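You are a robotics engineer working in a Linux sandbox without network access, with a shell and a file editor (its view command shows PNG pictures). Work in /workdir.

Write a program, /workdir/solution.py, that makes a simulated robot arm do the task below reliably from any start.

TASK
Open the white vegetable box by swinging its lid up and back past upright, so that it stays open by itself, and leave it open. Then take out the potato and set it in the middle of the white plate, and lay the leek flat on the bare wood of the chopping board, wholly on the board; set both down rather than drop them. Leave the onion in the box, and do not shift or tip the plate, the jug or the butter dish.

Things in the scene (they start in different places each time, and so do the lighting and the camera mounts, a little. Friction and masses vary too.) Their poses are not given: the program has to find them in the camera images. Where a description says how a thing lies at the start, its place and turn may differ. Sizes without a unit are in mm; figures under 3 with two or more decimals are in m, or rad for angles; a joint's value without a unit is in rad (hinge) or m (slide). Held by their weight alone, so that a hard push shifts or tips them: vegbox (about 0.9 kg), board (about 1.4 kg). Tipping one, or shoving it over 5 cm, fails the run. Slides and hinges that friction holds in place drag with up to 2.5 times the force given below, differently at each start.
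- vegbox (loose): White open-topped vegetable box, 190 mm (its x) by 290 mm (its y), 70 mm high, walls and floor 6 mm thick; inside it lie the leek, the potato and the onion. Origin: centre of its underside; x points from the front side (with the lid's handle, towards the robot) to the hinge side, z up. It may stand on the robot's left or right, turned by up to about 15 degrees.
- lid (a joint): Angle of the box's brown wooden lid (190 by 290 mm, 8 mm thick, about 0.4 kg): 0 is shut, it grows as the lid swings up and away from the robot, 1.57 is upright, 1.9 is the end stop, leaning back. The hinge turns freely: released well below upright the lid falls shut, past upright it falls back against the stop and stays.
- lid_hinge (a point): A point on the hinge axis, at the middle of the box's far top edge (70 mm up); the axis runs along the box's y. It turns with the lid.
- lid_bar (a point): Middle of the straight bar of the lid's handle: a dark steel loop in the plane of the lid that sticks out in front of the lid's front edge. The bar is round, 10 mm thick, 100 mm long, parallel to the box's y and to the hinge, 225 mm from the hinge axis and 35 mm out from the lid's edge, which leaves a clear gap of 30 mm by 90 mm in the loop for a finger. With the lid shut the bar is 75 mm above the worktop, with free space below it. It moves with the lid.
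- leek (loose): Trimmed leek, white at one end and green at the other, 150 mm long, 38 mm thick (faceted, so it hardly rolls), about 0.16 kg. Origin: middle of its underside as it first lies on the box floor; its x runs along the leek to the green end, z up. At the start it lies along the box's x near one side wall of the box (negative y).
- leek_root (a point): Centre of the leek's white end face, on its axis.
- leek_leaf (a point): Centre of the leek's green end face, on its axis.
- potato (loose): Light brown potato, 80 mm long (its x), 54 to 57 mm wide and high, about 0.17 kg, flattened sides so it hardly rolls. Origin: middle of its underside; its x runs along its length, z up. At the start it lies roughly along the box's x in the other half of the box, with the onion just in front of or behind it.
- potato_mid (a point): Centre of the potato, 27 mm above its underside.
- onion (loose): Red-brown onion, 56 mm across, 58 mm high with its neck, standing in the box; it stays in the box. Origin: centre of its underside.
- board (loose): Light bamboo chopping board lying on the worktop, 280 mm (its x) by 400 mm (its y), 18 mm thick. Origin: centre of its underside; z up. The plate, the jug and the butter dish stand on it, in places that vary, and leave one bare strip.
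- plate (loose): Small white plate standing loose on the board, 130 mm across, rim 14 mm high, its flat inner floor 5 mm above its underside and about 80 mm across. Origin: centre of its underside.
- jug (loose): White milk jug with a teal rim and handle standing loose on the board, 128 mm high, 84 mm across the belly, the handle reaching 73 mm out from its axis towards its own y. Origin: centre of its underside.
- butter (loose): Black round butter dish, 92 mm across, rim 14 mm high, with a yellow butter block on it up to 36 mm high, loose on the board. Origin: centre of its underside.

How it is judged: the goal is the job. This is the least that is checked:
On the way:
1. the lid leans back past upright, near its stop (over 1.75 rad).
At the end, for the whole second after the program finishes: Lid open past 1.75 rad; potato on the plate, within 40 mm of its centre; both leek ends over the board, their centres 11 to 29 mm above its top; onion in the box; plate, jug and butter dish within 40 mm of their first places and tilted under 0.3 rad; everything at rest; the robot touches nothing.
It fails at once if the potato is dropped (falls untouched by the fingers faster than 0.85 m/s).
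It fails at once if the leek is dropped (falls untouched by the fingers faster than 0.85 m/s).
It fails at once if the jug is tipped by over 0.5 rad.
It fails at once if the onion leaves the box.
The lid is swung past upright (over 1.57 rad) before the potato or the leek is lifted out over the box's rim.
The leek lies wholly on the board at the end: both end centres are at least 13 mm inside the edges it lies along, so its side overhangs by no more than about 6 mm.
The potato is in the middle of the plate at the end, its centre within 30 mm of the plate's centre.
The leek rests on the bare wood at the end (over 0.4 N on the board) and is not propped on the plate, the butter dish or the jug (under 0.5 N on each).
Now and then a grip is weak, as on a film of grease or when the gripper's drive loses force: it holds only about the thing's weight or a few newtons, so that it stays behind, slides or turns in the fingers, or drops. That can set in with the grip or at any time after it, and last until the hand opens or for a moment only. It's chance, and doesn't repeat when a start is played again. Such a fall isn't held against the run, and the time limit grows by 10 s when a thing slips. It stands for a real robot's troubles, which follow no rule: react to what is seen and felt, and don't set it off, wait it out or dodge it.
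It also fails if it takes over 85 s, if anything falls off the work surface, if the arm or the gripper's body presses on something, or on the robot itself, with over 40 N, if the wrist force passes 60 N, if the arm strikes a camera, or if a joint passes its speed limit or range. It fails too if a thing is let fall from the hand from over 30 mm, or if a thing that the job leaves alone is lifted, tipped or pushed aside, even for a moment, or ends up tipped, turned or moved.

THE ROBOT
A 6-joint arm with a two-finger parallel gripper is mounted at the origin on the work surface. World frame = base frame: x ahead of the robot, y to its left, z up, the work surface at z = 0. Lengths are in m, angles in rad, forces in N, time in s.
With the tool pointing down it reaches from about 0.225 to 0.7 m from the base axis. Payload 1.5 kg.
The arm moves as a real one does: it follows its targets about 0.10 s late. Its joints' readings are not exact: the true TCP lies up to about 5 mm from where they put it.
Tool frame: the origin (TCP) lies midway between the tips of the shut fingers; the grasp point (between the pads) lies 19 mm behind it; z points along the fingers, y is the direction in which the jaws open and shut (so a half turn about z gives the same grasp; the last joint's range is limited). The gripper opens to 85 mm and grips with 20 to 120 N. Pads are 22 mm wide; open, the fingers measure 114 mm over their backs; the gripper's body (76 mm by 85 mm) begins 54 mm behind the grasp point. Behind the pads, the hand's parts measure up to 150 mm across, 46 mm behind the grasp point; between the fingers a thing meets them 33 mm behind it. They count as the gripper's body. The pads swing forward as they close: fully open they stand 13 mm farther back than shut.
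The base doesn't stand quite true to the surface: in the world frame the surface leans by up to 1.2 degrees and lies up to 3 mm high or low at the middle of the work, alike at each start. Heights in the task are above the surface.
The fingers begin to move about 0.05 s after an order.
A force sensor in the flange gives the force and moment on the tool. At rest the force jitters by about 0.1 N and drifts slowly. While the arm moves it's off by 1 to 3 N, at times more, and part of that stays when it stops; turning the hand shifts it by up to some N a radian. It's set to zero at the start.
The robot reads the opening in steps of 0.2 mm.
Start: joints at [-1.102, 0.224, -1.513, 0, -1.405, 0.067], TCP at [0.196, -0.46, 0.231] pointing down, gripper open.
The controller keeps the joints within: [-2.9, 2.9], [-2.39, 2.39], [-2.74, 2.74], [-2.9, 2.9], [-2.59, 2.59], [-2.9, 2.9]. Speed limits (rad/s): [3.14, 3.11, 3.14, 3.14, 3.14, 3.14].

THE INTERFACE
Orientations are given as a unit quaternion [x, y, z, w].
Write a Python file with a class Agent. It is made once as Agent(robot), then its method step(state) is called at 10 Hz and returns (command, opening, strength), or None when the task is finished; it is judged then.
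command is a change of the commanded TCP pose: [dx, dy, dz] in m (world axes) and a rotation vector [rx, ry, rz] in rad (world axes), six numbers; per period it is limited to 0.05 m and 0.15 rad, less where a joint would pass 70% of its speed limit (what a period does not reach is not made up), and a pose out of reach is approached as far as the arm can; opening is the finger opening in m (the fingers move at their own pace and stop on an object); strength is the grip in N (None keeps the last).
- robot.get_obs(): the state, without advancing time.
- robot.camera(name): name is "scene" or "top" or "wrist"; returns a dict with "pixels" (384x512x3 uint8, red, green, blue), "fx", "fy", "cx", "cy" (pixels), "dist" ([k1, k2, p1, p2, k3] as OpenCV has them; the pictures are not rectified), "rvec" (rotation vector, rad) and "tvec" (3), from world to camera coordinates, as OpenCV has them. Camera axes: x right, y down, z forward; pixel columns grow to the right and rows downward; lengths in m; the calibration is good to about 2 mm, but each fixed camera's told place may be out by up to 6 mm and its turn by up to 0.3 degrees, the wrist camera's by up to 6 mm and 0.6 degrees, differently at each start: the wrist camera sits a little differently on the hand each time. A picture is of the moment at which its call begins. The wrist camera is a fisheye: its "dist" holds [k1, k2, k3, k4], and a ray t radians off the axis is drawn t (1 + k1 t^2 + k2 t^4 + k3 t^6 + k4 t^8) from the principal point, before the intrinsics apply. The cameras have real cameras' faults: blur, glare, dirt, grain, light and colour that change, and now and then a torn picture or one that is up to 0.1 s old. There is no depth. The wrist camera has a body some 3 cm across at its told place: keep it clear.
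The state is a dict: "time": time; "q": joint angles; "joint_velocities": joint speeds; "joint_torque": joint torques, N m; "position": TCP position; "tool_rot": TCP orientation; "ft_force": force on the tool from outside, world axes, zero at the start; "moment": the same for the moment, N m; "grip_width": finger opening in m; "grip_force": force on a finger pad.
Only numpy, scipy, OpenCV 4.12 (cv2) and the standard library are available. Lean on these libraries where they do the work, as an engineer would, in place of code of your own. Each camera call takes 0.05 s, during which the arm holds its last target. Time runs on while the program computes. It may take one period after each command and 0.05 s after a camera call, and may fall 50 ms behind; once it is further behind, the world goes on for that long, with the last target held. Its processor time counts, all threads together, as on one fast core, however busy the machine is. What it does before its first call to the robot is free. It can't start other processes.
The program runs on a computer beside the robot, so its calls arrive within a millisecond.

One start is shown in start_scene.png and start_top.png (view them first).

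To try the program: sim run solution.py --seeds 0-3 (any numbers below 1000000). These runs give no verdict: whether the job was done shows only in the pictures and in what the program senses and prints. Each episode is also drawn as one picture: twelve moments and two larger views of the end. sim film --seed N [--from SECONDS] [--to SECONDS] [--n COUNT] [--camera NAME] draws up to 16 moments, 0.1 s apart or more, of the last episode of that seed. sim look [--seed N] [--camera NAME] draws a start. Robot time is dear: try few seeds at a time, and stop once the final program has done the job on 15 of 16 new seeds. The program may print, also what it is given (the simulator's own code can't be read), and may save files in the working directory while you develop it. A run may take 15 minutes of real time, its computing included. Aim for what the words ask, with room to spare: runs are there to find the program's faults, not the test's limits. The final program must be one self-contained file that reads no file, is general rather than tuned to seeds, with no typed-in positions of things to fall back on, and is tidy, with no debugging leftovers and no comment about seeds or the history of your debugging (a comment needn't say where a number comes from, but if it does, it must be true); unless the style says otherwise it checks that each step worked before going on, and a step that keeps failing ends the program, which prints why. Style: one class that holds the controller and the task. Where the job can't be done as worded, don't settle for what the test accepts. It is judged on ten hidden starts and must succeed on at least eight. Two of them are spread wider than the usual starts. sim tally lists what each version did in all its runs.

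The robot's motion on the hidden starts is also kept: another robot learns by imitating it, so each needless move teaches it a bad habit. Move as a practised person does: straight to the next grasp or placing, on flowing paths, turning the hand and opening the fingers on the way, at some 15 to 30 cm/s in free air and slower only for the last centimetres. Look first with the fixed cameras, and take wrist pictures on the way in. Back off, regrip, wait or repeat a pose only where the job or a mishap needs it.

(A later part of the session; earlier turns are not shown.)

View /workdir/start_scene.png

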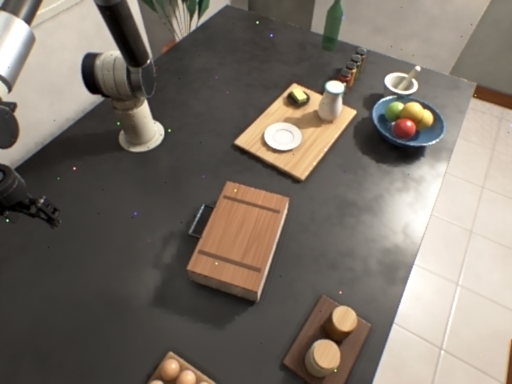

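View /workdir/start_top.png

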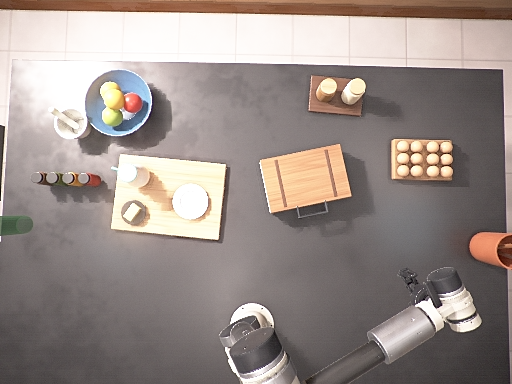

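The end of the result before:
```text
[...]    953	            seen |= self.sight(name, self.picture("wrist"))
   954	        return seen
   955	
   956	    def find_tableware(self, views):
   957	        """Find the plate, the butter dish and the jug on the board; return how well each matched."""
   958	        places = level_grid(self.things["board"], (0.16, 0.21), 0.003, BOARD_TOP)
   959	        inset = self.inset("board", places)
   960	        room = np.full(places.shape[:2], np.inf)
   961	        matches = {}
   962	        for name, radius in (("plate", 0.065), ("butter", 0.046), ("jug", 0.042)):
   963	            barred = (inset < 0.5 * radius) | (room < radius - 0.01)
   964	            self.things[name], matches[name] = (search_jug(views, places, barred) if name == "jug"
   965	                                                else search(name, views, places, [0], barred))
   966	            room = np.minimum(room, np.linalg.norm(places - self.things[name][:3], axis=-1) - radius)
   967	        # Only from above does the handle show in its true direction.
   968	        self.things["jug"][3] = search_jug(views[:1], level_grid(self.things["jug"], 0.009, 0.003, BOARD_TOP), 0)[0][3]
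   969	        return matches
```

```bash
cd /workdir; python3 - <<'E'
s=open('solution.py').read()
def rep(a,b):
    global s
    assert s.count(a)==1,a
    s=s.replace(a,b)
def block(a,b,new):
    global s
    i=s.index(a);j=s.index(b,i);s=s[:i]+new+s[j:]
block('def wrap(','def yaw_matrix','')
rep('''# Width between the pads, opening to approach with, and height of the TCP above the underside.
''','''# How each is held: its width between the pads, the opening to approach with, the TCP's height above
# its underside, the places along it that may be gripped, and spheres (x, y, z, radius) that cover it.
''')
rep('''SHOULDER, HAND_LENGTH''','''
SHOULDER, HAND_LENGTH''')
rep('''        reach and puts the rear finger under the bar."""
        box = self.things["box"]
''','''        reach and puts the rear finger under the bar, and is rolled the way that twists the wrist less."""
        box = self.things["box"]
''')
rep("box[3], tilt, -np.pi / 2], -0.013)","box[3], tilt, self.bar_roll], -0.013)")
rep('''        self.lid_open = False
        self.load''','''        self.bar_roll = None           # the hand's roll while it is on the lid's bar
        self.lid_open = False
        self.load''')
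rep(''', and is rolled the way that twists the wrist less."""''','''."""''')
rep('''        self.opening = 0.025
        poses = timed(''','''        x, y, _, yaw = self.things["box"]
        self.bar_roll = np.pi / 2 if np.arctan2(y, x) - yaw > 0.2 else -np.pi / 2   # spares the last joint
        self.opening = 0.025
        poses = timed(''')
rep('''                yield from self.hold(4)
                return False
''','''                yield from self.hold(4)
                return self.inset("box", hand[:3]) < -0.025 and hand[2] > eased   # past upright, it stays open
''')
rep("Seeing the vegetables there also shows that the lid stays open.","Seeing the vegetables also shows that the lid has come along.")
rep('''        cramped = self.clearance(goal()[None], opening, name)[0] < -0.004
        poses = timed(path, 2 * TOUCH_SPEED, 0.06) if cramped else timed(path)
''','''        room = self.clearance(goal()[None], opening, name)[0]
        if room < -0.016 or self.strain(goal()[None])[0] > 0.025:
            raise RuntimeError(f"the {name} lies where the hand cannot get at it")
        poses = timed(path) if room > -0.004 else timed(path, 2 * TOUCH_SPEED, 0.06)
''')
rep('''        def held():
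            return self.state["grip_width"] > hold.width - 0.010

        def barely_lifted():
            return np.linalg.norm(self.hand[:3] - grasp[:3]) < 0.055

        def secure():
            self.loosened |= self.state["grip_force"] < 0.5 * GRIP
            return held() and not (self.loosened and barely_lifted())
''','''        def held():
            width, force = self.state["grip_width"], self.state["grip_force"]
            return width > hold.width - 0.005 or (width > 0.008 and force > 1.5)

        def secure():
            """Go on with a weak grip only when it is too late to put the load back."""
            self.loosened |= self.state["grip_force"] < 0.5 * GRIP or self.state["grip_width"] < gripped - 0.001
            return held() and not (self.loosened and np.linalg.norm(self.hand[:3] - grasp[:3]) < 0.055)
''')
rep('''        for _ in range(ATTEMPTS):
            path = self.plan(goal(), (0.06''','''        for _ in range(ATTEMPTS):
            gripped = self.state["grip_width"]
            path = self.plan(goal(), (0.06''')
rep("# it caught on something, so it hangs lower than thought","# it caught on something or slid: either way it hangs lower")
rep('''        return (yield from self.follow(timed(rounded([self.hand, grasp])))) and (yield from self.close_on(width, 0.008))
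''','''        yield from self.follow(timed(rounded([self.hand, grasp])))
        return (yield from self.close_on(width, 0.008))
''')
rep("places + [0, 0, 0.03]) < 0.008","places + [0, 0, 0.036]) < 0.008")
rep("at_bar = start[5] != 0 and start[2] > 0.2 and self.lid_open\n        if at_bar:","if self.lid_open and abs(start[5]) > 1.5:      # still on the bar")
block('    def close_on(','    # ------------------------------------------------------------ sensing','''    def close_on(self, width, tolerance):
        """Shut the fingers; tell whether they then firmly grip something of the right width.
        A grip that is there but feels weak is taken afresh."""
        for attempt in range(ATTEMPTS - 1):
            if attempt:
                self.report("the grip is weak; gripping afresh")
                self.opening = width + 0.012
                yield from self.hold(2)
            self.opening = 0.0
            for _ in range(6):
                before = self.state["grip_width"]
                yield from self.hold(1)
                firm = self.state["grip_force"] > 0.5 * GRIP
                if firm and abs(self.state["grip_width"] - before) < 0.002:
                    break
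            if abs(self.state["grip_width"] - width) > tolerance:
                return False
            if firm:
                return True
        return False

''')
rep('''                break
        self.on_hand = view
''','''                break
        else:
            self.report("cannot make out the fingers; taking the wrist camera's place as told")
        self.on_hand = view
''')
open('solution.py','w').write(s)
E
cat > dev/mock.py <<'E'
"""Offline: run the task on wide synthetic layouts with perfect sensing and exact kinematics."""
from u import *
import solution as S, io, contextlib
from scipy.spatial.transform import Rotation as Rot
def Rz(a): c,s=np.cos(a),np.sin(a);return np.array([[c,-s,0],[s,c,0],[0,0,1]])
def Ry(a): c,s=np.cos(a),np.sin(a);return np.array([[c,0,s],[0,1,0],[-s,0,c]])
def fk(q):
    a=Rz(q[0])@Ry(q[1]);b=a@Ry(-q[2]);c=b@Rz(q[3]);d=c@Ry(-q[4])
    return np.array([0,0,.2616])+a@[0,.0126,.3574]+b@[0,0,.4255]+c@[0,-.0459,0]+d@[0,0,.3083],d@Rz(q[5]+np.pi)
def ik(q,p,R):
    for _ in range(8):
        def e(q): a,b=fk(q);return np.r_[a-p,cv2.Rodrigues(b@R.T)[0].ravel()]
        r=e(q)
        if abs(r).max()<2e-5: break
        J=np.stack([(e(q+d*1e-4)-r)/1e-4 for d in np.eye(6)],1);q=q-np.linalg.solve(J.T@J+1e-6*np.eye(6),J.T@r)
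    return q,abs(r).max()
def one(seed):
    rng=np.random.default_rng(seed);U=rng.uniform
    while 1:
        sd=rng.choice([-1,1]);box=np.array([U(.40,.66),sd*U(.08,.40),0,U(-.36,.36)]);board=np.array([U(.40,.64),-sd*U(.08,.38),0,U(-.16,.16)])
        if abs(box[1]-board[1])>.385 and np.hypot(*box[:2])<.71: break
    while 1:
        P=[np.array([U(-1,1)*(.14-r-.005),U(-1,1)*(.2-r-.005),.018]) for r in(.065,.046,.042)];r=(.065,.046,.055)
        if all(np.linalg.norm(P[i]-P[j])>r[i]+r[j]+.025 for i in range(3) for j in range(i)) and np.hypot(*S.from_frame(board,P[0])[:2])<.71: break
    T={'box':box,'board':board}
    for n,p in zip(('plate','butter','jug'),P): T[n]=np.r_[S.from_frame(board,p),1.57+U(-.5,.5)]
    f=rng.choice([-1,1]);V={n:np.r_[S.from_frame(box,p),box[3]+U(-.15,.15)*k] for n,p,k in(('potato',[f*.042,U(.04,.07),.006],1),('onion',[-f*.045,U(.04,.07),.006],0),('leek',[U(-.008,.008),U(-.078,-.062),.006],.4))}
    class A(S.Agent):
        low=1
        def survey(s):
            p,s.turn=s.tcp();x=s.turn.apply([1,0,0]);s.hand=np.r_[p,0,0,np.arctan2(x[1],x[0])];s.things=T;return;yield
        def find_vegetables(s): s.things.update(V);return True;yield
        def picture(s,*a,**k): return None
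        def sight(s,*a): return True
        def close_on(s,w,t): s.w=w;s.opening=0;yield from s.hold(1);return True
        def touch_down(s,*a): return True;yield
        def plan(s,goal,ap,opening=None,ignore=None):
            p=super().plan(goal,ap,opening,ignore);c=s.clearance(p,opening or s.opening,ignore)
            far=np.minimum(np.linalg.norm(p[:,:2]-p[0,:2],axis=1),np.linalg.norm(p[:,:2]-p[-1,:2],axis=1))>.03
            s.cl.append((c[far].min() if far.any() else 1,c[-1]));return p
    a=A(None);a.cl=[];a.w=.085;q=np.array([-1.102,.224,-1.513,0,-1.405,.067]);p,R=fk(q);Q=[q];err=0;out=io.StringIO()
    with contextlib.redirect_stdout(out):
      for k in range(800):
        c=a.step(dict(time=k/10,position=p,tool_rot=Rot.from_matrix(R).as_quat(),ft_force=np.zeros(3),grip_width=a.opening or a.w,grip_force=22))
        if c is None: break
        p=p+c[0][:3];R=Rot.from_rotvec(c[0][3:]).as_matrix()@R;q,e=ik(q,p,R);err=max(err,e);Q.append(q)
    Q=np.array(Q);cl=np.array(a.cl)
    return seed,box.round(2),'done' in out.getvalue() or out.getvalue().splitlines()[-1],k/10,err,(abs(Q).max(0)/[2.9,2.39,2.74,2.9,2.59,2.9]).max(),abs(np.diff(Q,axis=0)).max()/.22,abs(Q[:,4]).min(),cl[:,0].min(),cl[:,1].round(3)
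if __name__=='__main__':
    from multiprocessing import Pool
    R=Pool(4).map(one,range(int(sys.argv[1])))
    for r in R:
        if r[2] is not True or r[4]>1e-3 or r[5]>.93 or r[6]>.9 or r[8]<.012 or r[9][2::2].min()<.008: print(*[round(x,3) if isinstance(x,float) else x for x in r])
    M=np.array([r[3:9] for r in R]);print('time err limit speed q5 clear',M.max(0),M.min(0))
E
cd dev; OMP_NUM_THREADS=1 python3 mock.py 160
```

```bash
cd /workdir; sim run dev/grab.py --seeds 24-55 > /tmp/o; python3 - <<'E'
import re,os
t=open('/tmp/o').read()
for s,k in re.findall(r'seed (\d+):.*?ID (\d+)',t,re.S): os.rename(f'data/t{k}.pkl',f'data/s{int(s):03d}.pkl')
E
cd dev; cat > t3.py <<'E'
from u import *
import solution as S
o=[]
for s in range(24,56):
    d=L(s);a=S.Agent(Fake([(n,d['st'],c) for n in('top','scene','wrist') for c in d[n]*7]));a.state=d['st']
    try: n=len(list(a.survey()))
    except RuntimeError as e: n=e
    V=[a.picture('top'),a.picture('scene')]
    m=a.find_tableware(V)
    print(s,n,(a.mount*1000).round(1),np.round(list(m.values()),2),a.things['box'].round(2),a.things['board'].round(2),a.things['jug'][3].round(1))
    im=draw(S,V[0],a.things,1.5)
    q=S.project(V[0],S.from_frame(a.things['jug'],np.array([[0,0,.126],[.07,0,.126]])));cv2.line(im,*[tuple(np.int32(p*1.5)) for p in q],(255,0,0),1)
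    o.append(im[160:390,130:640])
mont(o,4,'a')
E
python3 t3.py
```

View /workdir/pics/a.png

```text
0 [ 0.47  0.09  0.   -0.35] True 21.7 0.0 0.819 0.548 0.611 0.011 [-0.015  0.021 -0.01   0.008  0.02 ]
1 [ 0.51  0.26  0.   -0.34] True 22.6 0.0 0.806 0.534 0.751 0.011 [-0.015  0.01  -0.01   0.009  0.023]
2 [ 0.48  0.34  0.   -0.29] True 22.7 0.0 0.822 0.48 0.876 0.011 [-0.015  0.013 -0.01   0.007  0.032]
3 [0.46 0.34 0.   0.06] True 23.5 0.0 0.831 0.476 0.838 0.011 [-0.015  0.019 -0.01   0.011  0.032]
4 [ 0.53  0.39  0.   -0.3 ] True 23.8 0.0 0.801 0.571 0.61 0.011 [-0.015  0.01  -0.01   0.01   0.041]
5 [ 0.61  0.24  0.   -0.15] True 22.5 0.0 0.758 0.565 0.638 0.011 [-0.015  0.018 -0.01   0.008  0.03 ]
6 [ 0.49 -0.2   0.   -0.09] True 20.5 0.0 0.778 0.534 0.602 0.011 [-0.015  0.02  -0.01   0.008  0.015]
7 [ 0.61  0.34  0.   -0.02] True 21.7 0.0 0.764 0.535 0.694 0.011 [-0.015  0.01  -0.01   0.005  0.039]
8 [ 0.61 -0.22  0.   -0.18] True 20.9 0.0 0.684 0.45 0.866 0.011 [-0.015  0.009 -0.01   0.008  0.02 ]
9 [ 0.47 -0.27  0.    0.2 ] True 23.4 0.0 0.703 0.544 0.733 0.019 [-0.015  0.01  -0.01   0.01   0.013]
10 [ 0.45  0.35  0.   -0.25] True 23.1 0.0 0.832 0.547 0.666 0.022 [-0.015  0.02  -0.01   0.006  0.033]
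11 [ 0.53 -0.27  0.   -0.34] True 21.4 0.0 0.718 0.512 0.83 0.011 [-0.015  0.023 -0.01   0.008  0.027]
12 [ 0.43 -0.37  0.    0.26] True 20.9 0.0 0.873 0.591 0.639 0.011 [-0.015  0.018 -0.01   0.01   0.018]
13 [ 0.62  0.34  0.   -0.17] True 24.7 0.0 0.762 0.515 0.785 0.01 [-0.015  0.008 -0.01   0.008  0.027]
14 [ 0.49 -0.3   0.    0.26] True 20.6 0.0 0.726 0.482 0.701 0.011 [-0.015  0.008 -0.01   0.008  0.028]
15 [0.49 0.23 0.   0.34] True 21.1 0.0 0.806 0.5 0.609 0.011 [-0.015  0.014 -0.01   0.008  0.018]
16 [ 0.51 -0.3   0.    0.06] True 21.2 0.0 0.779 0.476 0.665 0.01 [-0.015  0.008 -0.01   0.009  0.028]
17 [ 0.44  0.26  0.   -0.09] True 19.7 0.0 0.84 0.556 0.614 0.013 [-0.015  0.009 -0.01   0.011  0.012]
18 [ 0.59  0.17  0.   -0.3 ] True 21.2 0.0 0.761 0.503 0.901 0.013 [-0.015  0.015 -0.01   0.011  0.015]
19 [ 0.64  0.17  0.   -0.32] True 20.8 0.0 0.735 0.473 0.852 0.013 [-0.015  0.016 -0.01   0.009  0.022]
20 [0.41 0.34 0.   0.23] True 22.0 0.0 0.85 0.68 0.818 0.013 [-0.015  0.007 -0.01   0.008  0.018]
21 [ 0.56 -0.31  0.   -0.3 ] True 23.9 0.0 0.717 0.534 0.729 0.021 [-0.015  0.009 -0.01   0.01   0.041]
22 [0.45 0.11 0.   0.11] True 22.6 0.0 0.855 0.544 0.76 0.023 [-0.015  0.01  -0.01   0.009  0.039]
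23 [ 0.57 -0.12  0.   -0.28] True 19.5 0.0 0.739 0.504 0.655 0.012 [-0.015  0.009 -0.01   0.013  0.031]
24 [ 0.51 -0.26  0.    0.  ] True 19.9 0.0 0.714 0.483 0.832 0.012 [-0.015  0.019 -0.01   0.011  0.023]
25 [ 0.6  -0.12  0.   -0.2 ] True 18.9 0.0 0.699 0.487 0.836 0.012 [-0.015  0.007 -0.01   0.006  0.013]
26 [ 0.44 -0.26  0.   -0.23] True 18.2 0.0 0.794 0.491 0.566 0.011 [-0.015  0.003 -0.01   0.01   0.024]
27 [ 0.48 -0.12  0.   -0.13] True 18.9 0.0 0.822 0.626 0.554 0.012 [-0.015  0.008 -0.01   0.01   0.035]
28 [ 0.63  0.33  0.   -0.34] True 23.5 0.0 0.867 0.577 0.582 0.012 [-0.015  0.018 -0.01   0.005  0.029]
29 [ 0.65  0.18  0.   -0.  ] True 21.9 0.0 0.743 0.511 0.839 0.012 [-0.015  0.018 -0.01   0.01   0.019]
30 [ 0.51 -0.11  0.    0.07] True 19.5 0.0 0.784 0.469 0.786 0.012 [-0.015  0.009 -0.01   0.007  0.019]
31 [ 0.42  0.3   0.   -0.02] True 21.7 0.0 0.851 0.612 0.68 0.011 [-0.015  0.01  -0.01   0.005  0.021]
32 [ 0.55  0.2   0.   -0.13] True 23.0 0.0 0.783 0.548 0.864 0.011 [-0.015  0.009 -0.01   0.005 -0.013]
33 [ 0.55  0.37  0.   -0.18] True 24.7 0.0 0.795 0.489 0.977 0.02 [-0.015  0.006 -0.01   0.007  0.027]
34 [ 0.63 -0.16  0.    0.11] True 20.0 0.0 0.643 0.481 0.891 0.012 [-0.015  0.018 -0.01   0.007  0.029]
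35 [ 0.52 -0.38  0.    0.32] True 19.1 0.0 0.756 0.468 0.81 0.013 [-0.015  0.013 -0.01   0.012  0.03 ]
36 [ 0.5  -0.37  0.   -0.07] True 19.6 0.0 0.669 0.459 0.861 0.011 [-0.015  0.005 -0.01   0.008  0.019]
37 [ 0.42  0.14  0.   -0.28] True 21.6 0.0 0.852 0.526 0.738 0.011 [-0.015  0.021 -0.01   0.009  0.016]
38 [ 0.46 -0.31  0.    0.1 ] True 19.1 0.0 0.697 0.655 0.845 0.011 [-0.015  0.008 -0.01   0.008  0.02 ]
39 [ 0.54  0.12  0.   -0.14] True 22.4 0.0 0.781 0.567 0.703 0.022 [-0.015  0.008 -0.01   0.006  0.036]
40 [ 0.58  0.38  0.   -0.32] True 24.6 0.0 0.781 0.617 0.763 0.011 [-0.015  0.023 -0.01   0.009  0.016]
41 [0.56 0.19 0.   0.09] True 21.1 0.0 0.774 0.511 0.831 0.013 [-0.015  0.02  -0.01   0.008  0.015]
42 [ 0.51 -0.35  0.    0.14] True 23.6 0.0 0.712 0.534 0.793 0.021 [-0.015  0.02  -0.01   0.006  0.017]
43 [ 0.47  0.21  0.   -0.04] True 21.7 0.0 0.826 0.643 0.706 0.012 [-0.015  0.009 -0.01   0.008  0.033]
44 [0.47 0.21 0.   0.34] True 22.2 0.0 0.819 0.504 0.789 0.011 [-0.015  0.019 -0.01   0.005  0.033]
45 [0.54 0.32 0.   0.22] True 22.5 0.0 0.792 0.576 0.683 0.011 [-0.015  0.017 -0.01   0.012  0.013]
46 [0.6  0.24 0.   0.18] True 20.1 0.0 0.754 0.523 0.867 0.013 [-0.015  0.022 -0.01   0.008  0.019]
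47 [ 0.6  -0.23  0.   -0.29] True 19.3 0.0 0.672 0.525 0.732 0.012 [-0.015  0.008 -0.01   0.013  0.027]
48 [ 0.55 -0.24  0.    0.14] True 23.0 0.0 0.695 0.493 0.887 0.022 [-0.015  0.021 -0.01   0.007  0.029]
49 [ 0.66 -0.24  0.   -0.28] True 19.3 0.0 0.61 0.51 0.834 0.011 [-0.015  0.009 -0.01   0.01   0.022]
50 [0.62 0.26 0.   0.34] True 23.2 0.0 0.741 0.509 0.782 0.011 [-0.015  0.008 -0.01   0.006  0.026]
51 [ 0.59  0.21  0.   -0.01] True 21.1 0.0 0.762 0.585 0.87 0.013 [-0.015  0.006 -0.01   0.009  0.024]
52 [ 0.55  0.25  0.   -0.36] True 22.6 0.0 0.786 0.571 0.632 0.011 [-0.015  0.015 -0.01   0.009  0.035]
53 [0.59 0.19 0.   0.31] True 22.6 0.0 0.762 0.574 0.836 0.024 [-0.015  0.005 -0.01   0.013  0.026]
54 [ 0.43 -0.38  0.    0.31] True 23.0 0.0 0.781 0.476 0.892 0.017 [-0.015  0.021 -0.01   0.009  0.024]
55 [ 0.63  0.15  0.   -0.19] True 23.7 0.0 0.738 0.527 0.806 0.024 [-0.015  0.02  -0.01   0.008  0.033]
56 [ 0.4  -0.39  0.    0.16] True 20.7 0.0 0.863 0.608 0.742 0.011 [-0.015  0.014 -0.01   0.009  0.026]
57 [ 0.52 -0.35  0.   -0.11] True 18.1 0.0 0.748 0.497 0.612 0.011 [-0.015  0.018 -0.01   0.014  0.017]
58 [ 0.44 -0.25  0.    0.31] True 19.7 0.0 0.816 0.548 0.73 0.011 [-0.015  0.019 -0.01   0.013  0.024]
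59 [0.65 0.11 0.   0.31] True 21.7 0.0 0.708 0.473 0.877 0.012 [-0.015  0.005 -0.01   0.005  0.021]
60 [ 0.56 -0.26  0.    0.02] True 20.0 0.0 0.761 0.5 0.616 0.011 [-0.015  0.012 -0.01   0.009  0.019]
61 [ 0.6  -0.29  0.    0.15] True 22.5 0.0 0.748 0.567 0.961 0.011 [-0.015  0.022 -0.01   0.013  0.019]
62 [ 0.59 -0.33  0.   -0.15] True 23.1 0.0 0.75 0.495 0.765 0.01 [-0.015  0.008 -0.01   0.009  0.024]
63 [0.47 0.21 0.   0.35] True 19.1 0.0 0.814 0.562 0.803 0.014 [-0.015  0.008 -0.01   0.009  0.012]
64 [ 0.65 -0.26  0.    0.  ] True 20.9 0.0 0.589 0.454 0.946 0.011 [-0.015  0.021 -0.01   0.009  0.024]
65 [ 0.53 -0.2   0.   -0.2 ] True 20.9 0.0 0.743 0.489 0.821 0.011 [-0.015  0.006 -0.01   0.005  0.009]
66 [0.58 0.1  0.   0.09] True 19.3 0.0 0.749 0.468 0.689 0.012 [-0.015  0.011 -0.01   0.007  0.034]
67 [ 0.43  0.24  0.   -0.15] True 20.5 0.0 0.844 0.502 0.782 0.013 [-0.015  0.014 -0.01   0.006  0.024]
68 [ 0.62 -0.3   0.    0.09] True 21.0 0.0 0.577 0.416 0.968 0.011 [-0.015  0.011 -0.01   0.008  0.016]
69 [ 0.54 -0.36  0.    0.17] True 21.5 0.0 0.716 0.479 0.764 0.01 [-0.015  0.01  -0.01   0.01   0.038]
70 [0.59 0.18 0.   0.33] True 20.1 0.0 0.745 0.49 0.837 0.014 [-0.015  0.011 -0.01   0.008  0.02 ]
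71 [0.54 0.32 0.   0.1 ] True 20.2 0.0 0.795 0.497 0.823 0.013 [-0.015  0.007 -0.01   0.01   0.034]
72 [ 0.53 -0.26  0.    0.2 ] True 21.0 0.0 0.78 0.481 0.852 0.011 [-0.015  0.007 -0.01   0.013  0.027]
73 [ 0.44 -0.35  0.    0.16] True 18.7 0.0 0.773 0.522 0.592 0.012 [-0.015  0.005 -0.01   0.01   0.03 ]
74 [ 0.54 -0.3   0.    0.12] True 21.9 0.0 0.695 0.492 0.714 0.022 [-0.015  0.013 -0.01   0.009  0.03 ]
75 [0.44 0.29 0.   0.13] True 22.0 0.0 0.84 0.488 0.808 0.011 [-0.015  0.009 -0.01   0.009  0.02 ]
76 [ 0.48  0.08  0.   -0.34] True 19.6 0.0 0.812 0.502 0.776 0.013 [-0.015  0.02  -0.01   0.008  0.032]
77 [0.42 0.2  0.   0.21] True 20.3 0.0 0.849 0.669 0.546 0.012 [-0.015  0.02  -0.01   0.005  0.032]
78 [0.64 0.25 0.   0.24] True 21.2 0.0 0.734 0.446 0.886 0.012 [-0.015  0.007 -0.01   0.007  0.033]
79 [ 0.42 -0.38  0.   -0.33] True 20.0 0.0 0.864 0.542 0.672 0.011 [-0.015  0.021 -0.01   0.012  0.024]
80 [ 0.6   0.32  0.   -0.25] True 22.6 0.0 0.769 0.569 0.773 0.011 [-0.015  0.014 -0.01   0.009  0.031]
81 [ 0.46 -0.37  0.    0.08] True 20.4 0.0 0.735 0.434 0.828 0.011 [-0.015  0.009 -0.01   0.012  0.03 ]
82 [0.62 0.15 0.   0.35] True 23.7 0.0 0.72 0.523 0.734 0.022 [-0.015  0.008 -0.01   0.006  0.021]
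83 [ 0.41  0.28  0.   -0.14] True 22.2 0.0 0.853 0.505 0.788 0.011 [-0.015  0.02  -0.01   0.006  0.024]
84 [ 0.49 -0.32  0.   -0.12] True 19.2 0.0 0.701 0.47 0.847 0.011 [-0.015  0.018 -0.01   0.009  0.019]
85 [ 0.52  0.23  0.   -0.02] True 21.1 0.0 0.798 0.498 0.848 0.012 [-0.015  0.013 -0.01   0.01   0.023]
86 [ 0.45  0.28  0.   -0.09] True 21.7 0.0 0.838 0.563 0.627 0.012 [-0.015  0.008 -0.01   0.008  0.028]
87 [ 0.53  0.31  0.   -0.14] True 21.5 0.0 0.799 0.521 0.914 0.012 [-0.015  0.008 -0.01   0.014  0.026]
88 [0.58 0.3  0.   0.14] True 20.0 0.0 0.771 0.505 0.889 0.013 [-0.015  0.014 -0.01   0.008  0.039]
89 [ 0.6   0.31  0.   -0.35] True 23.0 0.0 0.769 0.535 0.664 0.011 [-0.015  0.02  -0.01   0.013  0.017]
90 [ 0.62 -0.21  0.   -0.36] True 20.4 0.0 0.839 0.564 0.699 0.011 [-0.015  0.009 -0.01   0.007  0.022]
91 [ 0.63 -0.21  0.    0.05] True 22.4 0.0 0.644 0.465 0.744 0.02 [-0.015  0.008 -0.01   0.008  0.021]
92 [ 0.42 -0.19  0.   -0.12] True 19.8 0.0 0.843 0.499 0.546 0.011 [-0.015  0.007 -0.01   0.011  0.03 ]
93 [ 0.51  0.32  0.   -0.34] True 23.3 0.0 0.805 0.582 0.895 0.011 [-0.015  0.019 -0.01   0.008  0.019]
94 [ 0.61 -0.31  0.   -0.33] True 20.1 0.0 0.636 0.519 0.892 0.011 [-0.015  0.016 -0.01   0.009  0.017]
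95 [ 0.6   0.33  0.   -0.06] True 22.6 0.0 0.801 0.539 0.669 0.011 [-0.015  0.011 -0.01   0.007  0.022]
96 [ 0.59  0.26  0.   -0.01] True 23.7 0.0 0.766 0.577 0.809 0.011 [-0.015  0.016 -0.01   0.008  0.03 ]
97 [ 0.51 -0.25  0.    0.34] True 19.9 0.0 0.817 0.51 0.58 0.011 [-0.015  0.009 -0.01   0.007  0.032]
98 [ 0.51 -0.38  0.    0.12] True 21.9 0.0 0.692 0.47 0.897 0.023 [-0.015  0.02  -0.01   0.014  0.018]
99 [0.55 0.24 0.   0.34] True 23.4 0.0 0.776 0.527 0.678 0.025 [-0.015  0.017 -0.01   0.011  0.021]
100 [ 0.56  0.17  0.   -0.33] True 21.4 0.0 0.777 0.524 0.761 0.012 [-0.015  0.017 -0.01   0.013  0.031]
101 [ 0.49 -0.33  0.    0.07] True 20.4 0.0 0.769 0.506 0.64 0.011 [-0.015  0.011 -0.01   0.01   0.026]
102 [ 0.55 -0.34  0.   -0.15] True 20.8 0.0 0.648 0.504 0.904 0.011 [-0.015  0.02  -0.01   0.009  0.012]
103 [ 0.57 -0.3   0.   -0.04] True 23.7 0.0 0.764 0.502 0.755 0.024 [-0.015  0.009 -0.01   0.007  0.027]
104 [ 0.58  0.15  0.   -0.27] True 21.1 0.0 0.762 0.569 0.609 0.012 [-0.015  0.017 -0.01   0.012  0.025]
105 [ 0.54  0.28  0.   -0.15] True 21.4 0.0 0.793 0.559 0.69 0.012 [-0.015  0.008 -0.01   0.008  0.028]
106 [ 0.51 -0.36  0.   -0.26] True 21.9 0.0 0.768 0.491 0.709 0.01 [-0.015  0.007 -0.01   0.007  0.027]
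107 [ 0.59  0.39  0.   -0.16] True 22.4 0.0 0.781 0.477 0.818 0.011 [-0.015  0.021 -0.01   0.008  0.028]
108 [0.63 0.22 0.   0.09] True 23.8 0.0 0.739 0.535 0.89 0.019 [-0.015  0.008 -0.01   0.009  0.029]
109 [ 0.62  0.32  0.   -0.12] True 24.1 0.0 0.766 0.54 0.635 0.011 [-0.015  0.005 -0.01   0.014  0.025]
110 [0.53 0.31 0.   0.  ] True 22.2 0.0 0.797 0.536 0.731 0.011 [-0.015  0.015 -0.01   0.007  0.025]
111 [ 0.65 -0.16  0.   -0.22] True 22.3 0.0 0.654 0.515 0.782 0.012 [-0.015  0.008 -0.01   0.008  0.029]
112 [ 0.62 -0.34  0.   -0.35] True 22.4 0.0 0.756 0.445 0.916 0.011 [-0.015  0.008 -0.01   0.009  0.03 ]
113 [ 0.44 -0.13  0.    0.08] True 19.2 0.0 0.843 0.551 0.75 0.011 [-0.015  0.006 -0.01   0.013  0.019]
114 [ 0.44 -0.22  0.    0.15] True 19.4 0.0 0.796 0.498 0.612 0.011 [-0.015  0.014 -0.01   0.008  0.027]
115 [ 0.51 -0.3   0.    0.09] True 20.7 0.0 0.694 0.477 0.865 0.011 [-0.015  0.017 -0.01   0.012  0.021]
116 [0.41 0.17 0.   0.32] True 19.0 0.0 0.88 0.567 0.521 0.013 [-0.015  0.008 -0.01   0.006  0.026]
117 [ 0.44 -0.27  0.   -0.1 ] True 19.2 0.0 0.771 0.53 0.637 0.011 [-0.015  0.023 -0.01   0.011  0.04 ]
118 [0.64 0.22 0.   0.27] True 23.5 0.0 0.727 0.449 0.884 0.011 [-0.015  0.009 -0.01   0.012  0.036]
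119 [ 0.59 -0.34  0.   -0.26] True 19.5 0.0 0.675 0.497 0.684 0.011 [-0.015  0.016 -0.01   0.008  0.025]
120 [ 0.41 -0.16  0.    0.11] True 20.7 0.0 0.841 0.683 0.55 0.01 [-0.015  0.018 -0.01   0.005  0.015]
121 [ 0.48 -0.34  0.    0.06] True 20.9 0.0 0.697 0.515 0.673 0.011 [-0.015  0.009 -0.01   0.005  0.029]
122 [ 0.45  0.2   0.   -0.21] True 20.4 0.0 0.837 0.546 0.673 0.012 [-0.015  0.011 -0.01   0.006  0.024]
123 [ 0.41 -0.15  0.   -0.23] True 21.3 0.0 0.876 0.66 0.515 0.022 [-0.015  0.008 -0.01   0.013  0.013]
124 [ 0.49 -0.27  0.    0.36] True 21.1 0.0 0.73 0.496 0.864 0.011 [-0.015  0.01  -0.01   0.008  0.023]
125 [ 0.53 -0.2   0.   -0.23] True 21.8 0.0 0.749 0.508 0.632 0.017 [-0.015  0.011 -0.01   0.009  0.022]
126 [ 0.45 -0.17  0.   -0.28] True 19.1 0.0 0.84 0.565 0.759 0.011 [-0.015  0.017 -0.01   0.007  0.019]
127 [0.45 0.18 0.   0.3 ] True 18.7 0.0 0.833 0.495 0.771 0.013 [-0.015  0.012 -0.01   0.009  0.021]
128 [ 0.52  0.22  0.   -0.07] True 21.5 0.0 0.798 0.567 0.74 0.011 [-0.015  0.02  -0.01   0.013  0.034]
129 [0.46 0.37 0.   0.28] True 23.2 0.0 0.827 0.525 0.851 0.011 [-0.015  0.009 -0.01   0.009  0.021]
130 [ 0.42  0.18  0.   -0.07] True 20.5 0.0 0.853 0.528 0.751 0.013 [-0.015  0.008 -0.01   0.006  0.037]
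131 [ 0.56 -0.25  0.   -0.25] True 20.4 0.0 0.747 0.508 0.686 0.011 [-0.015  0.02  -0.01   0.014  0.023]
132 [0.61 0.32 0.   0.28] True 23.2 0.0 0.756 0.466 0.902 0.011 [-0.015  0.009 -0.01   0.006  0.02 ]
133 [0.63 0.26 0.   0.08] True 22.8 0.0 0.748 0.517 0.909 0.011 [-0.015  0.023 -0.01   0.01   0.029]
134 [0.53 0.25 0.   0.2 ] True 21.3 0.0 0.791 0.569 0.707 0.011 [-0.015  0.02  -0.01   0.008  0.029]
135 [ 0.47 -0.37  0.    0.35] True 19.1 0.0 0.834 0.542 0.562 0.011 [-0.015  0.012 -0.01   0.009  0.023]
136 [ 0.55 -0.28  0.    0.16] True 21.7 0.0 0.748 0.465 0.802 0.021 [-0.015  0.008 -0.01   0.007  0.008]
137 [ 0.47 -0.22  0.    0.09] True 19.8 0.0 0.784 0.53 0.603 0.011 [-0.015  0.019 -0.01   0.009  0.04 ]
138 [0.6  0.26 0.   0.32] True 19.7 0.0 0.749 0.525 0.765 0.013 [-0.015  0.02  -0.01   0.007  0.02 ]
139 [ 0.46 -0.36  0.    0.19] True 19.0 0.0 0.8 0.48 0.798 0.012 [-0.015  0.014 -0.01   0.011  0.013]
140 [ 0.56  0.31  0.   -0.2 ] True 21.7 0.0 0.785 0.53 0.71 0.012 [-0.015  0.004 -0.01   0.009  0.03 ]
141 [0.48 0.25 0.   0.2 ] True 23.2 0.0 0.82 0.504 0.82 0.022 [-0.015  0.019 -0.01   0.006  0.027]
142 [ 0.43 -0.29  0.    0.33] True 22.5 0.0 0.769 0.576 0.81 0.011 [-0.015  0.011 -0.01   0.013  0.02 ]
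143 [0.65 0.24 0.   0.11] True 21.5 0.0 0.731 0.535 0.915 0.012 [-0.015  0.022 -0.01   0.008  0.028]
144 [ 0.61  0.24  0.   -0.25] True 20.9 0.0 0.756 0.484 0.861 0.013 [-0.015  0.008 -0.01   0.011  0.026]
145 [ 0.47  0.36  0.   -0.21] True 23.0 0.0 0.826 0.549 0.748 0.011 [-0.015  0.009 -0.01   0.009  0.027]
146 [ 0.51 -0.23  0.   -0.33] True 19.2 0.0 0.755 0.551 0.814 0.012 [-0.015  0.008 -0.01   0.008  0.027]
147 [ 0.6  -0.28  0.    0.04] True 20.8 0.0 0.634 0.5 0.77 0.021 [-0.015  0.008 -0.01   0.008  0.02 ]
148 [ 0.54 -0.32  0.    0.12] True 20.7 0.0 0.696 0.537 0.675 0.011 [-0.015  0.008 -0.01   0.008  0.027]
149 [0.43 0.15 0.   0.22] True 19.0 0.0 0.866 0.562 0.544 0.013 [-0.015  0.007 -0.01   0.006  0.025]
150 [ 0.43 -0.18  0.   -0.13] True 21.3 0.0 0.845 0.523 0.524 0.011 [-0.015  0.009 -0.01   0.009  0.022]
151 [0.49 0.31 0.   0.14] True 21.0 0.0 0.814 0.483 0.852 0.012 [-0.015  0.011 -0.01   0.013  0.03 ]
152 [0.47 0.1  0.   0.03] True 22.3 0.0 0.841 0.629 0.774 0.022 [-0.015  0.007 -0.01   0.008  0.028]
153 [0.54 0.12 0.   0.26] True 19.6 0.0 0.768 0.584 0.618 0.012 [-0.015  0.018 -0.01   0.01   0.03 ]
154 [ 0.4  -0.35  0.    0.18] True 22.9 0.0 0.814 0.473 0.83 0.027 [-0.015  0.005 -0.01   0.009  0.023]
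155 [ 0.62 -0.2   0.    0.1 ] True 21.3 0.0 0.726 0.454 0.863 0.011 [-0.015  0.009 -0.01   0.008  0.045]
156 [ 0.4   0.11  0.   -0.31] True 21.1 0.0 0.865 0.544 0.733 0.012 [-0.015  0.009 -0.01   0.009  0.036]
157 [ 0.62 -0.21  0.   -0.22] True 21.1 0.0 0.664 0.46 0.869 0.011 [-0.015  0.007 -0.01   0.011  0.025]
158 [ 0.6  -0.27  0.    0.07] True 20.8 0.0 0.636 0.47 0.743 0.011 [-0.015  0.008 -0.01   0.008  0.03 ]
159 [ 0.55  0.2   0.   -0.15] True 20.5 0.0 0.782 0.523 0.733 0.012 [-0.015  0.008 -0.01   0.008  0.019]
time err limit speed q5 clear [24.7     0.      0.88    0.6833  0.9771  0.0267] [18.1     0.      0.5771  0.4164  0.5149  0.0104]
```

```text
24 0 [-4.1  5.  -2.9] [0.85 0.78 0.41] [0.47 0.29 0.   0.  ] [ 0.49 -0.25  0.   -0.08] 1.6
25 0 [ 2.9  4.1 -0.1] [0.81 0.57 0.26] [ 0.59 -0.21  0.   -0.07] [0.46 0.28 0.   0.05] 1.6
26 0 [4.  2.  1.2] [0.78 0.72 0.31] [ 0.53 -0.27  0.    0.11] [ 0.44  0.29  0.   -0.07] 1.6
27 0 [-0.  -2.4 -3. ] [0.88 0.81 0.37] [ 0.56  0.15  0.   -0.09] [ 0.51 -0.22  0.   -0.06] 1.8
28 0 [-2.3  3.5 -3.5] [0.76 0.58 0.25] [ 0.59 -0.19  0.   -0.24] [0.42 0.26 0.   0.09] 2.1
29 0 [ 3.5 -0.2  2.5] [0.72 0.43 0.2 ] [ 0.54 -0.18  0.   -0.12] [ 0.48  0.2   0.   -0.03] 1.3
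30 0 [ 4.   0.3 -3. ] [0.85 0.63 0.24] [ 0.6  -0.12  0.    0.05] [ 0.51  0.29  0.   -0.08] 1.3
31 0 [-2.7 -2.7 -0.5] [0.88 0.71 0.39] [ 0.58  0.14  0.   -0.01] [ 0.49 -0.26  0.   -0.06] 1.6
32 0 [-0.4  1.6  1.9] [0.87 0.72 0.4 ] [ 0.49  0.26  0.   -0.09] [ 0.52 -0.24  0.    0.04] 1.3
33 0 [-5.   1.1 -2.1] [0.88 0.79 0.38] [ 0.55  0.26  0.   -0.12] [ 0.57 -0.17  0.    0.01] 1.6
34 0 [ 3.9  3.4 -0.1] [0.87 0.62 0.23] [ 0.53 -0.29  0.    0.07] [0.5  0.25 0.   0.08] 1.6
35 0 [ 4.1 -0.8 -4.5] [0.85 0.75 0.47] [0.61 0.12 0.   0.23] [ 0.53 -0.27  0.    0.08] 1.6
36 0 [ 0.2 -1.6 -3.9] [0.75 0.65 0.3 ] [ 0.5  -0.29  0.   -0.05] [0.48 0.23 0.   0.07] 1.6
37 0 [ 2.2  2.6 -4.9] [0.83 0.67 0.35] [0.6  0.15 0.   0.11] [ 0.58 -0.26  0.   -0.09] 1.8
38 0 [ 3.  -0.1  0.9] [0.77 0.63 0.28] [ 0.54 -0.13  0.    0.07] [ 0.47  0.29  0.   -0.  ] 1.6
39 0 [-2.1 -1.9 -0.9] [0.82 0.77 0.32] [ 0.48  0.32  0.   -0.1 ] [ 0.55 -0.13  0.   -0.05] 1.6
40 0 [ 1.2  4.5 -4.4] [0.71 0.77 0.28] [ 0.57  0.15  0.   -0.22] [ 0.48 -0.25  0.   -0.03] 1.6
41 0 [-3.6  1.1  3.3] [0.74 0.51 0.31] [ 0.51 -0.25  0.    0.16] [0.49 0.32 0.   0.02] 1.6
42 0 [ 0.9  3.1 -0.6] [0.87 0.66 0.36] [ 0.6  -0.15  0.    0.1 ] [0.54 0.29 0.   0.05] 1.6
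43 0 [-3.6  1.2 -0. ] [0.82 0.68 0.35] [ 0.52 -0.25  0.    0.17] [ 0.44  0.22  0.   -0.04] 1.3
44 0 [0.4 4.7 3.1] [0.76 0.57 0.24] [ 0.58 -0.14  0.    0.24] [ 0.42  0.29  0.   -0.03] 1.6
45 0 [ 2.9  1.3 -2.5] [0.82 0.59 0.22] [ 0.47 -0.31  0.    0.16] [0.51 0.27 0.   0.02] -0.3
46 0 [-3.3  1.  -0.9] [0.84 0.77 0.36] [ 0.57 -0.24  0.    0.06] [0.55 0.14 0.   0.06] 1.3
47 0 [-1.9  2.  -4.9] [0.8  0.54 0.16] [ 0.44 -0.31  0.   -0.2 ] [0.54 0.11 0.   0.08] -1.6
48 0 [-4.5  4.5 -3.4] [0.72 0.56 0.23] [ 0.56 -0.19  0.    0.09] [0.48 0.27 0.   0.01] 1.6
49 0 [-2.7 -1.4 -0.4] [0.81 0.73 0.29] [ 0.51 -0.17  0.    0.05] [0.5  0.25 0.   0.1 ] 2.1
50 0 [-0.3 -1.9 -0.3] [0.82 0.61 0.32] [ 0.54 -0.11  0.    0.22] [0.52 0.3  0.   0.01] 1.8
51 0 [-1.1  2.2 -5.8] [0.81 0.53 0.43] [ 0.54  0.16  0.   -0.14] [ 0.54 -0.24  0.    0.05] 1.6
52 0 [ 3.9  1.2 -4.9] [0.87 0.75 0.38] [ 0.54  0.22  0.   -0.25] [ 0.52 -0.18  0.   -0.1 ] 1.6
53 0 [-1.   1.8 -3.8] [0.85 0.75 0.34] [0.56 0.24 0.   0.22] [ 0.59 -0.17  0.    0.04] 2.1
54 0 [ 0.6  4.  -4.7] [0.84 0.76 0.25] [0.49 0.29 0.   0.03] [ 0.49 -0.16  0.   -0.08] 1.3
55 0 [-3.3  2.2  2.3] [0.88 0.76 0.37] [ 0.46  0.25  0.   -0.14] [ 0.55 -0.24  0.    0.09] 1.6
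```

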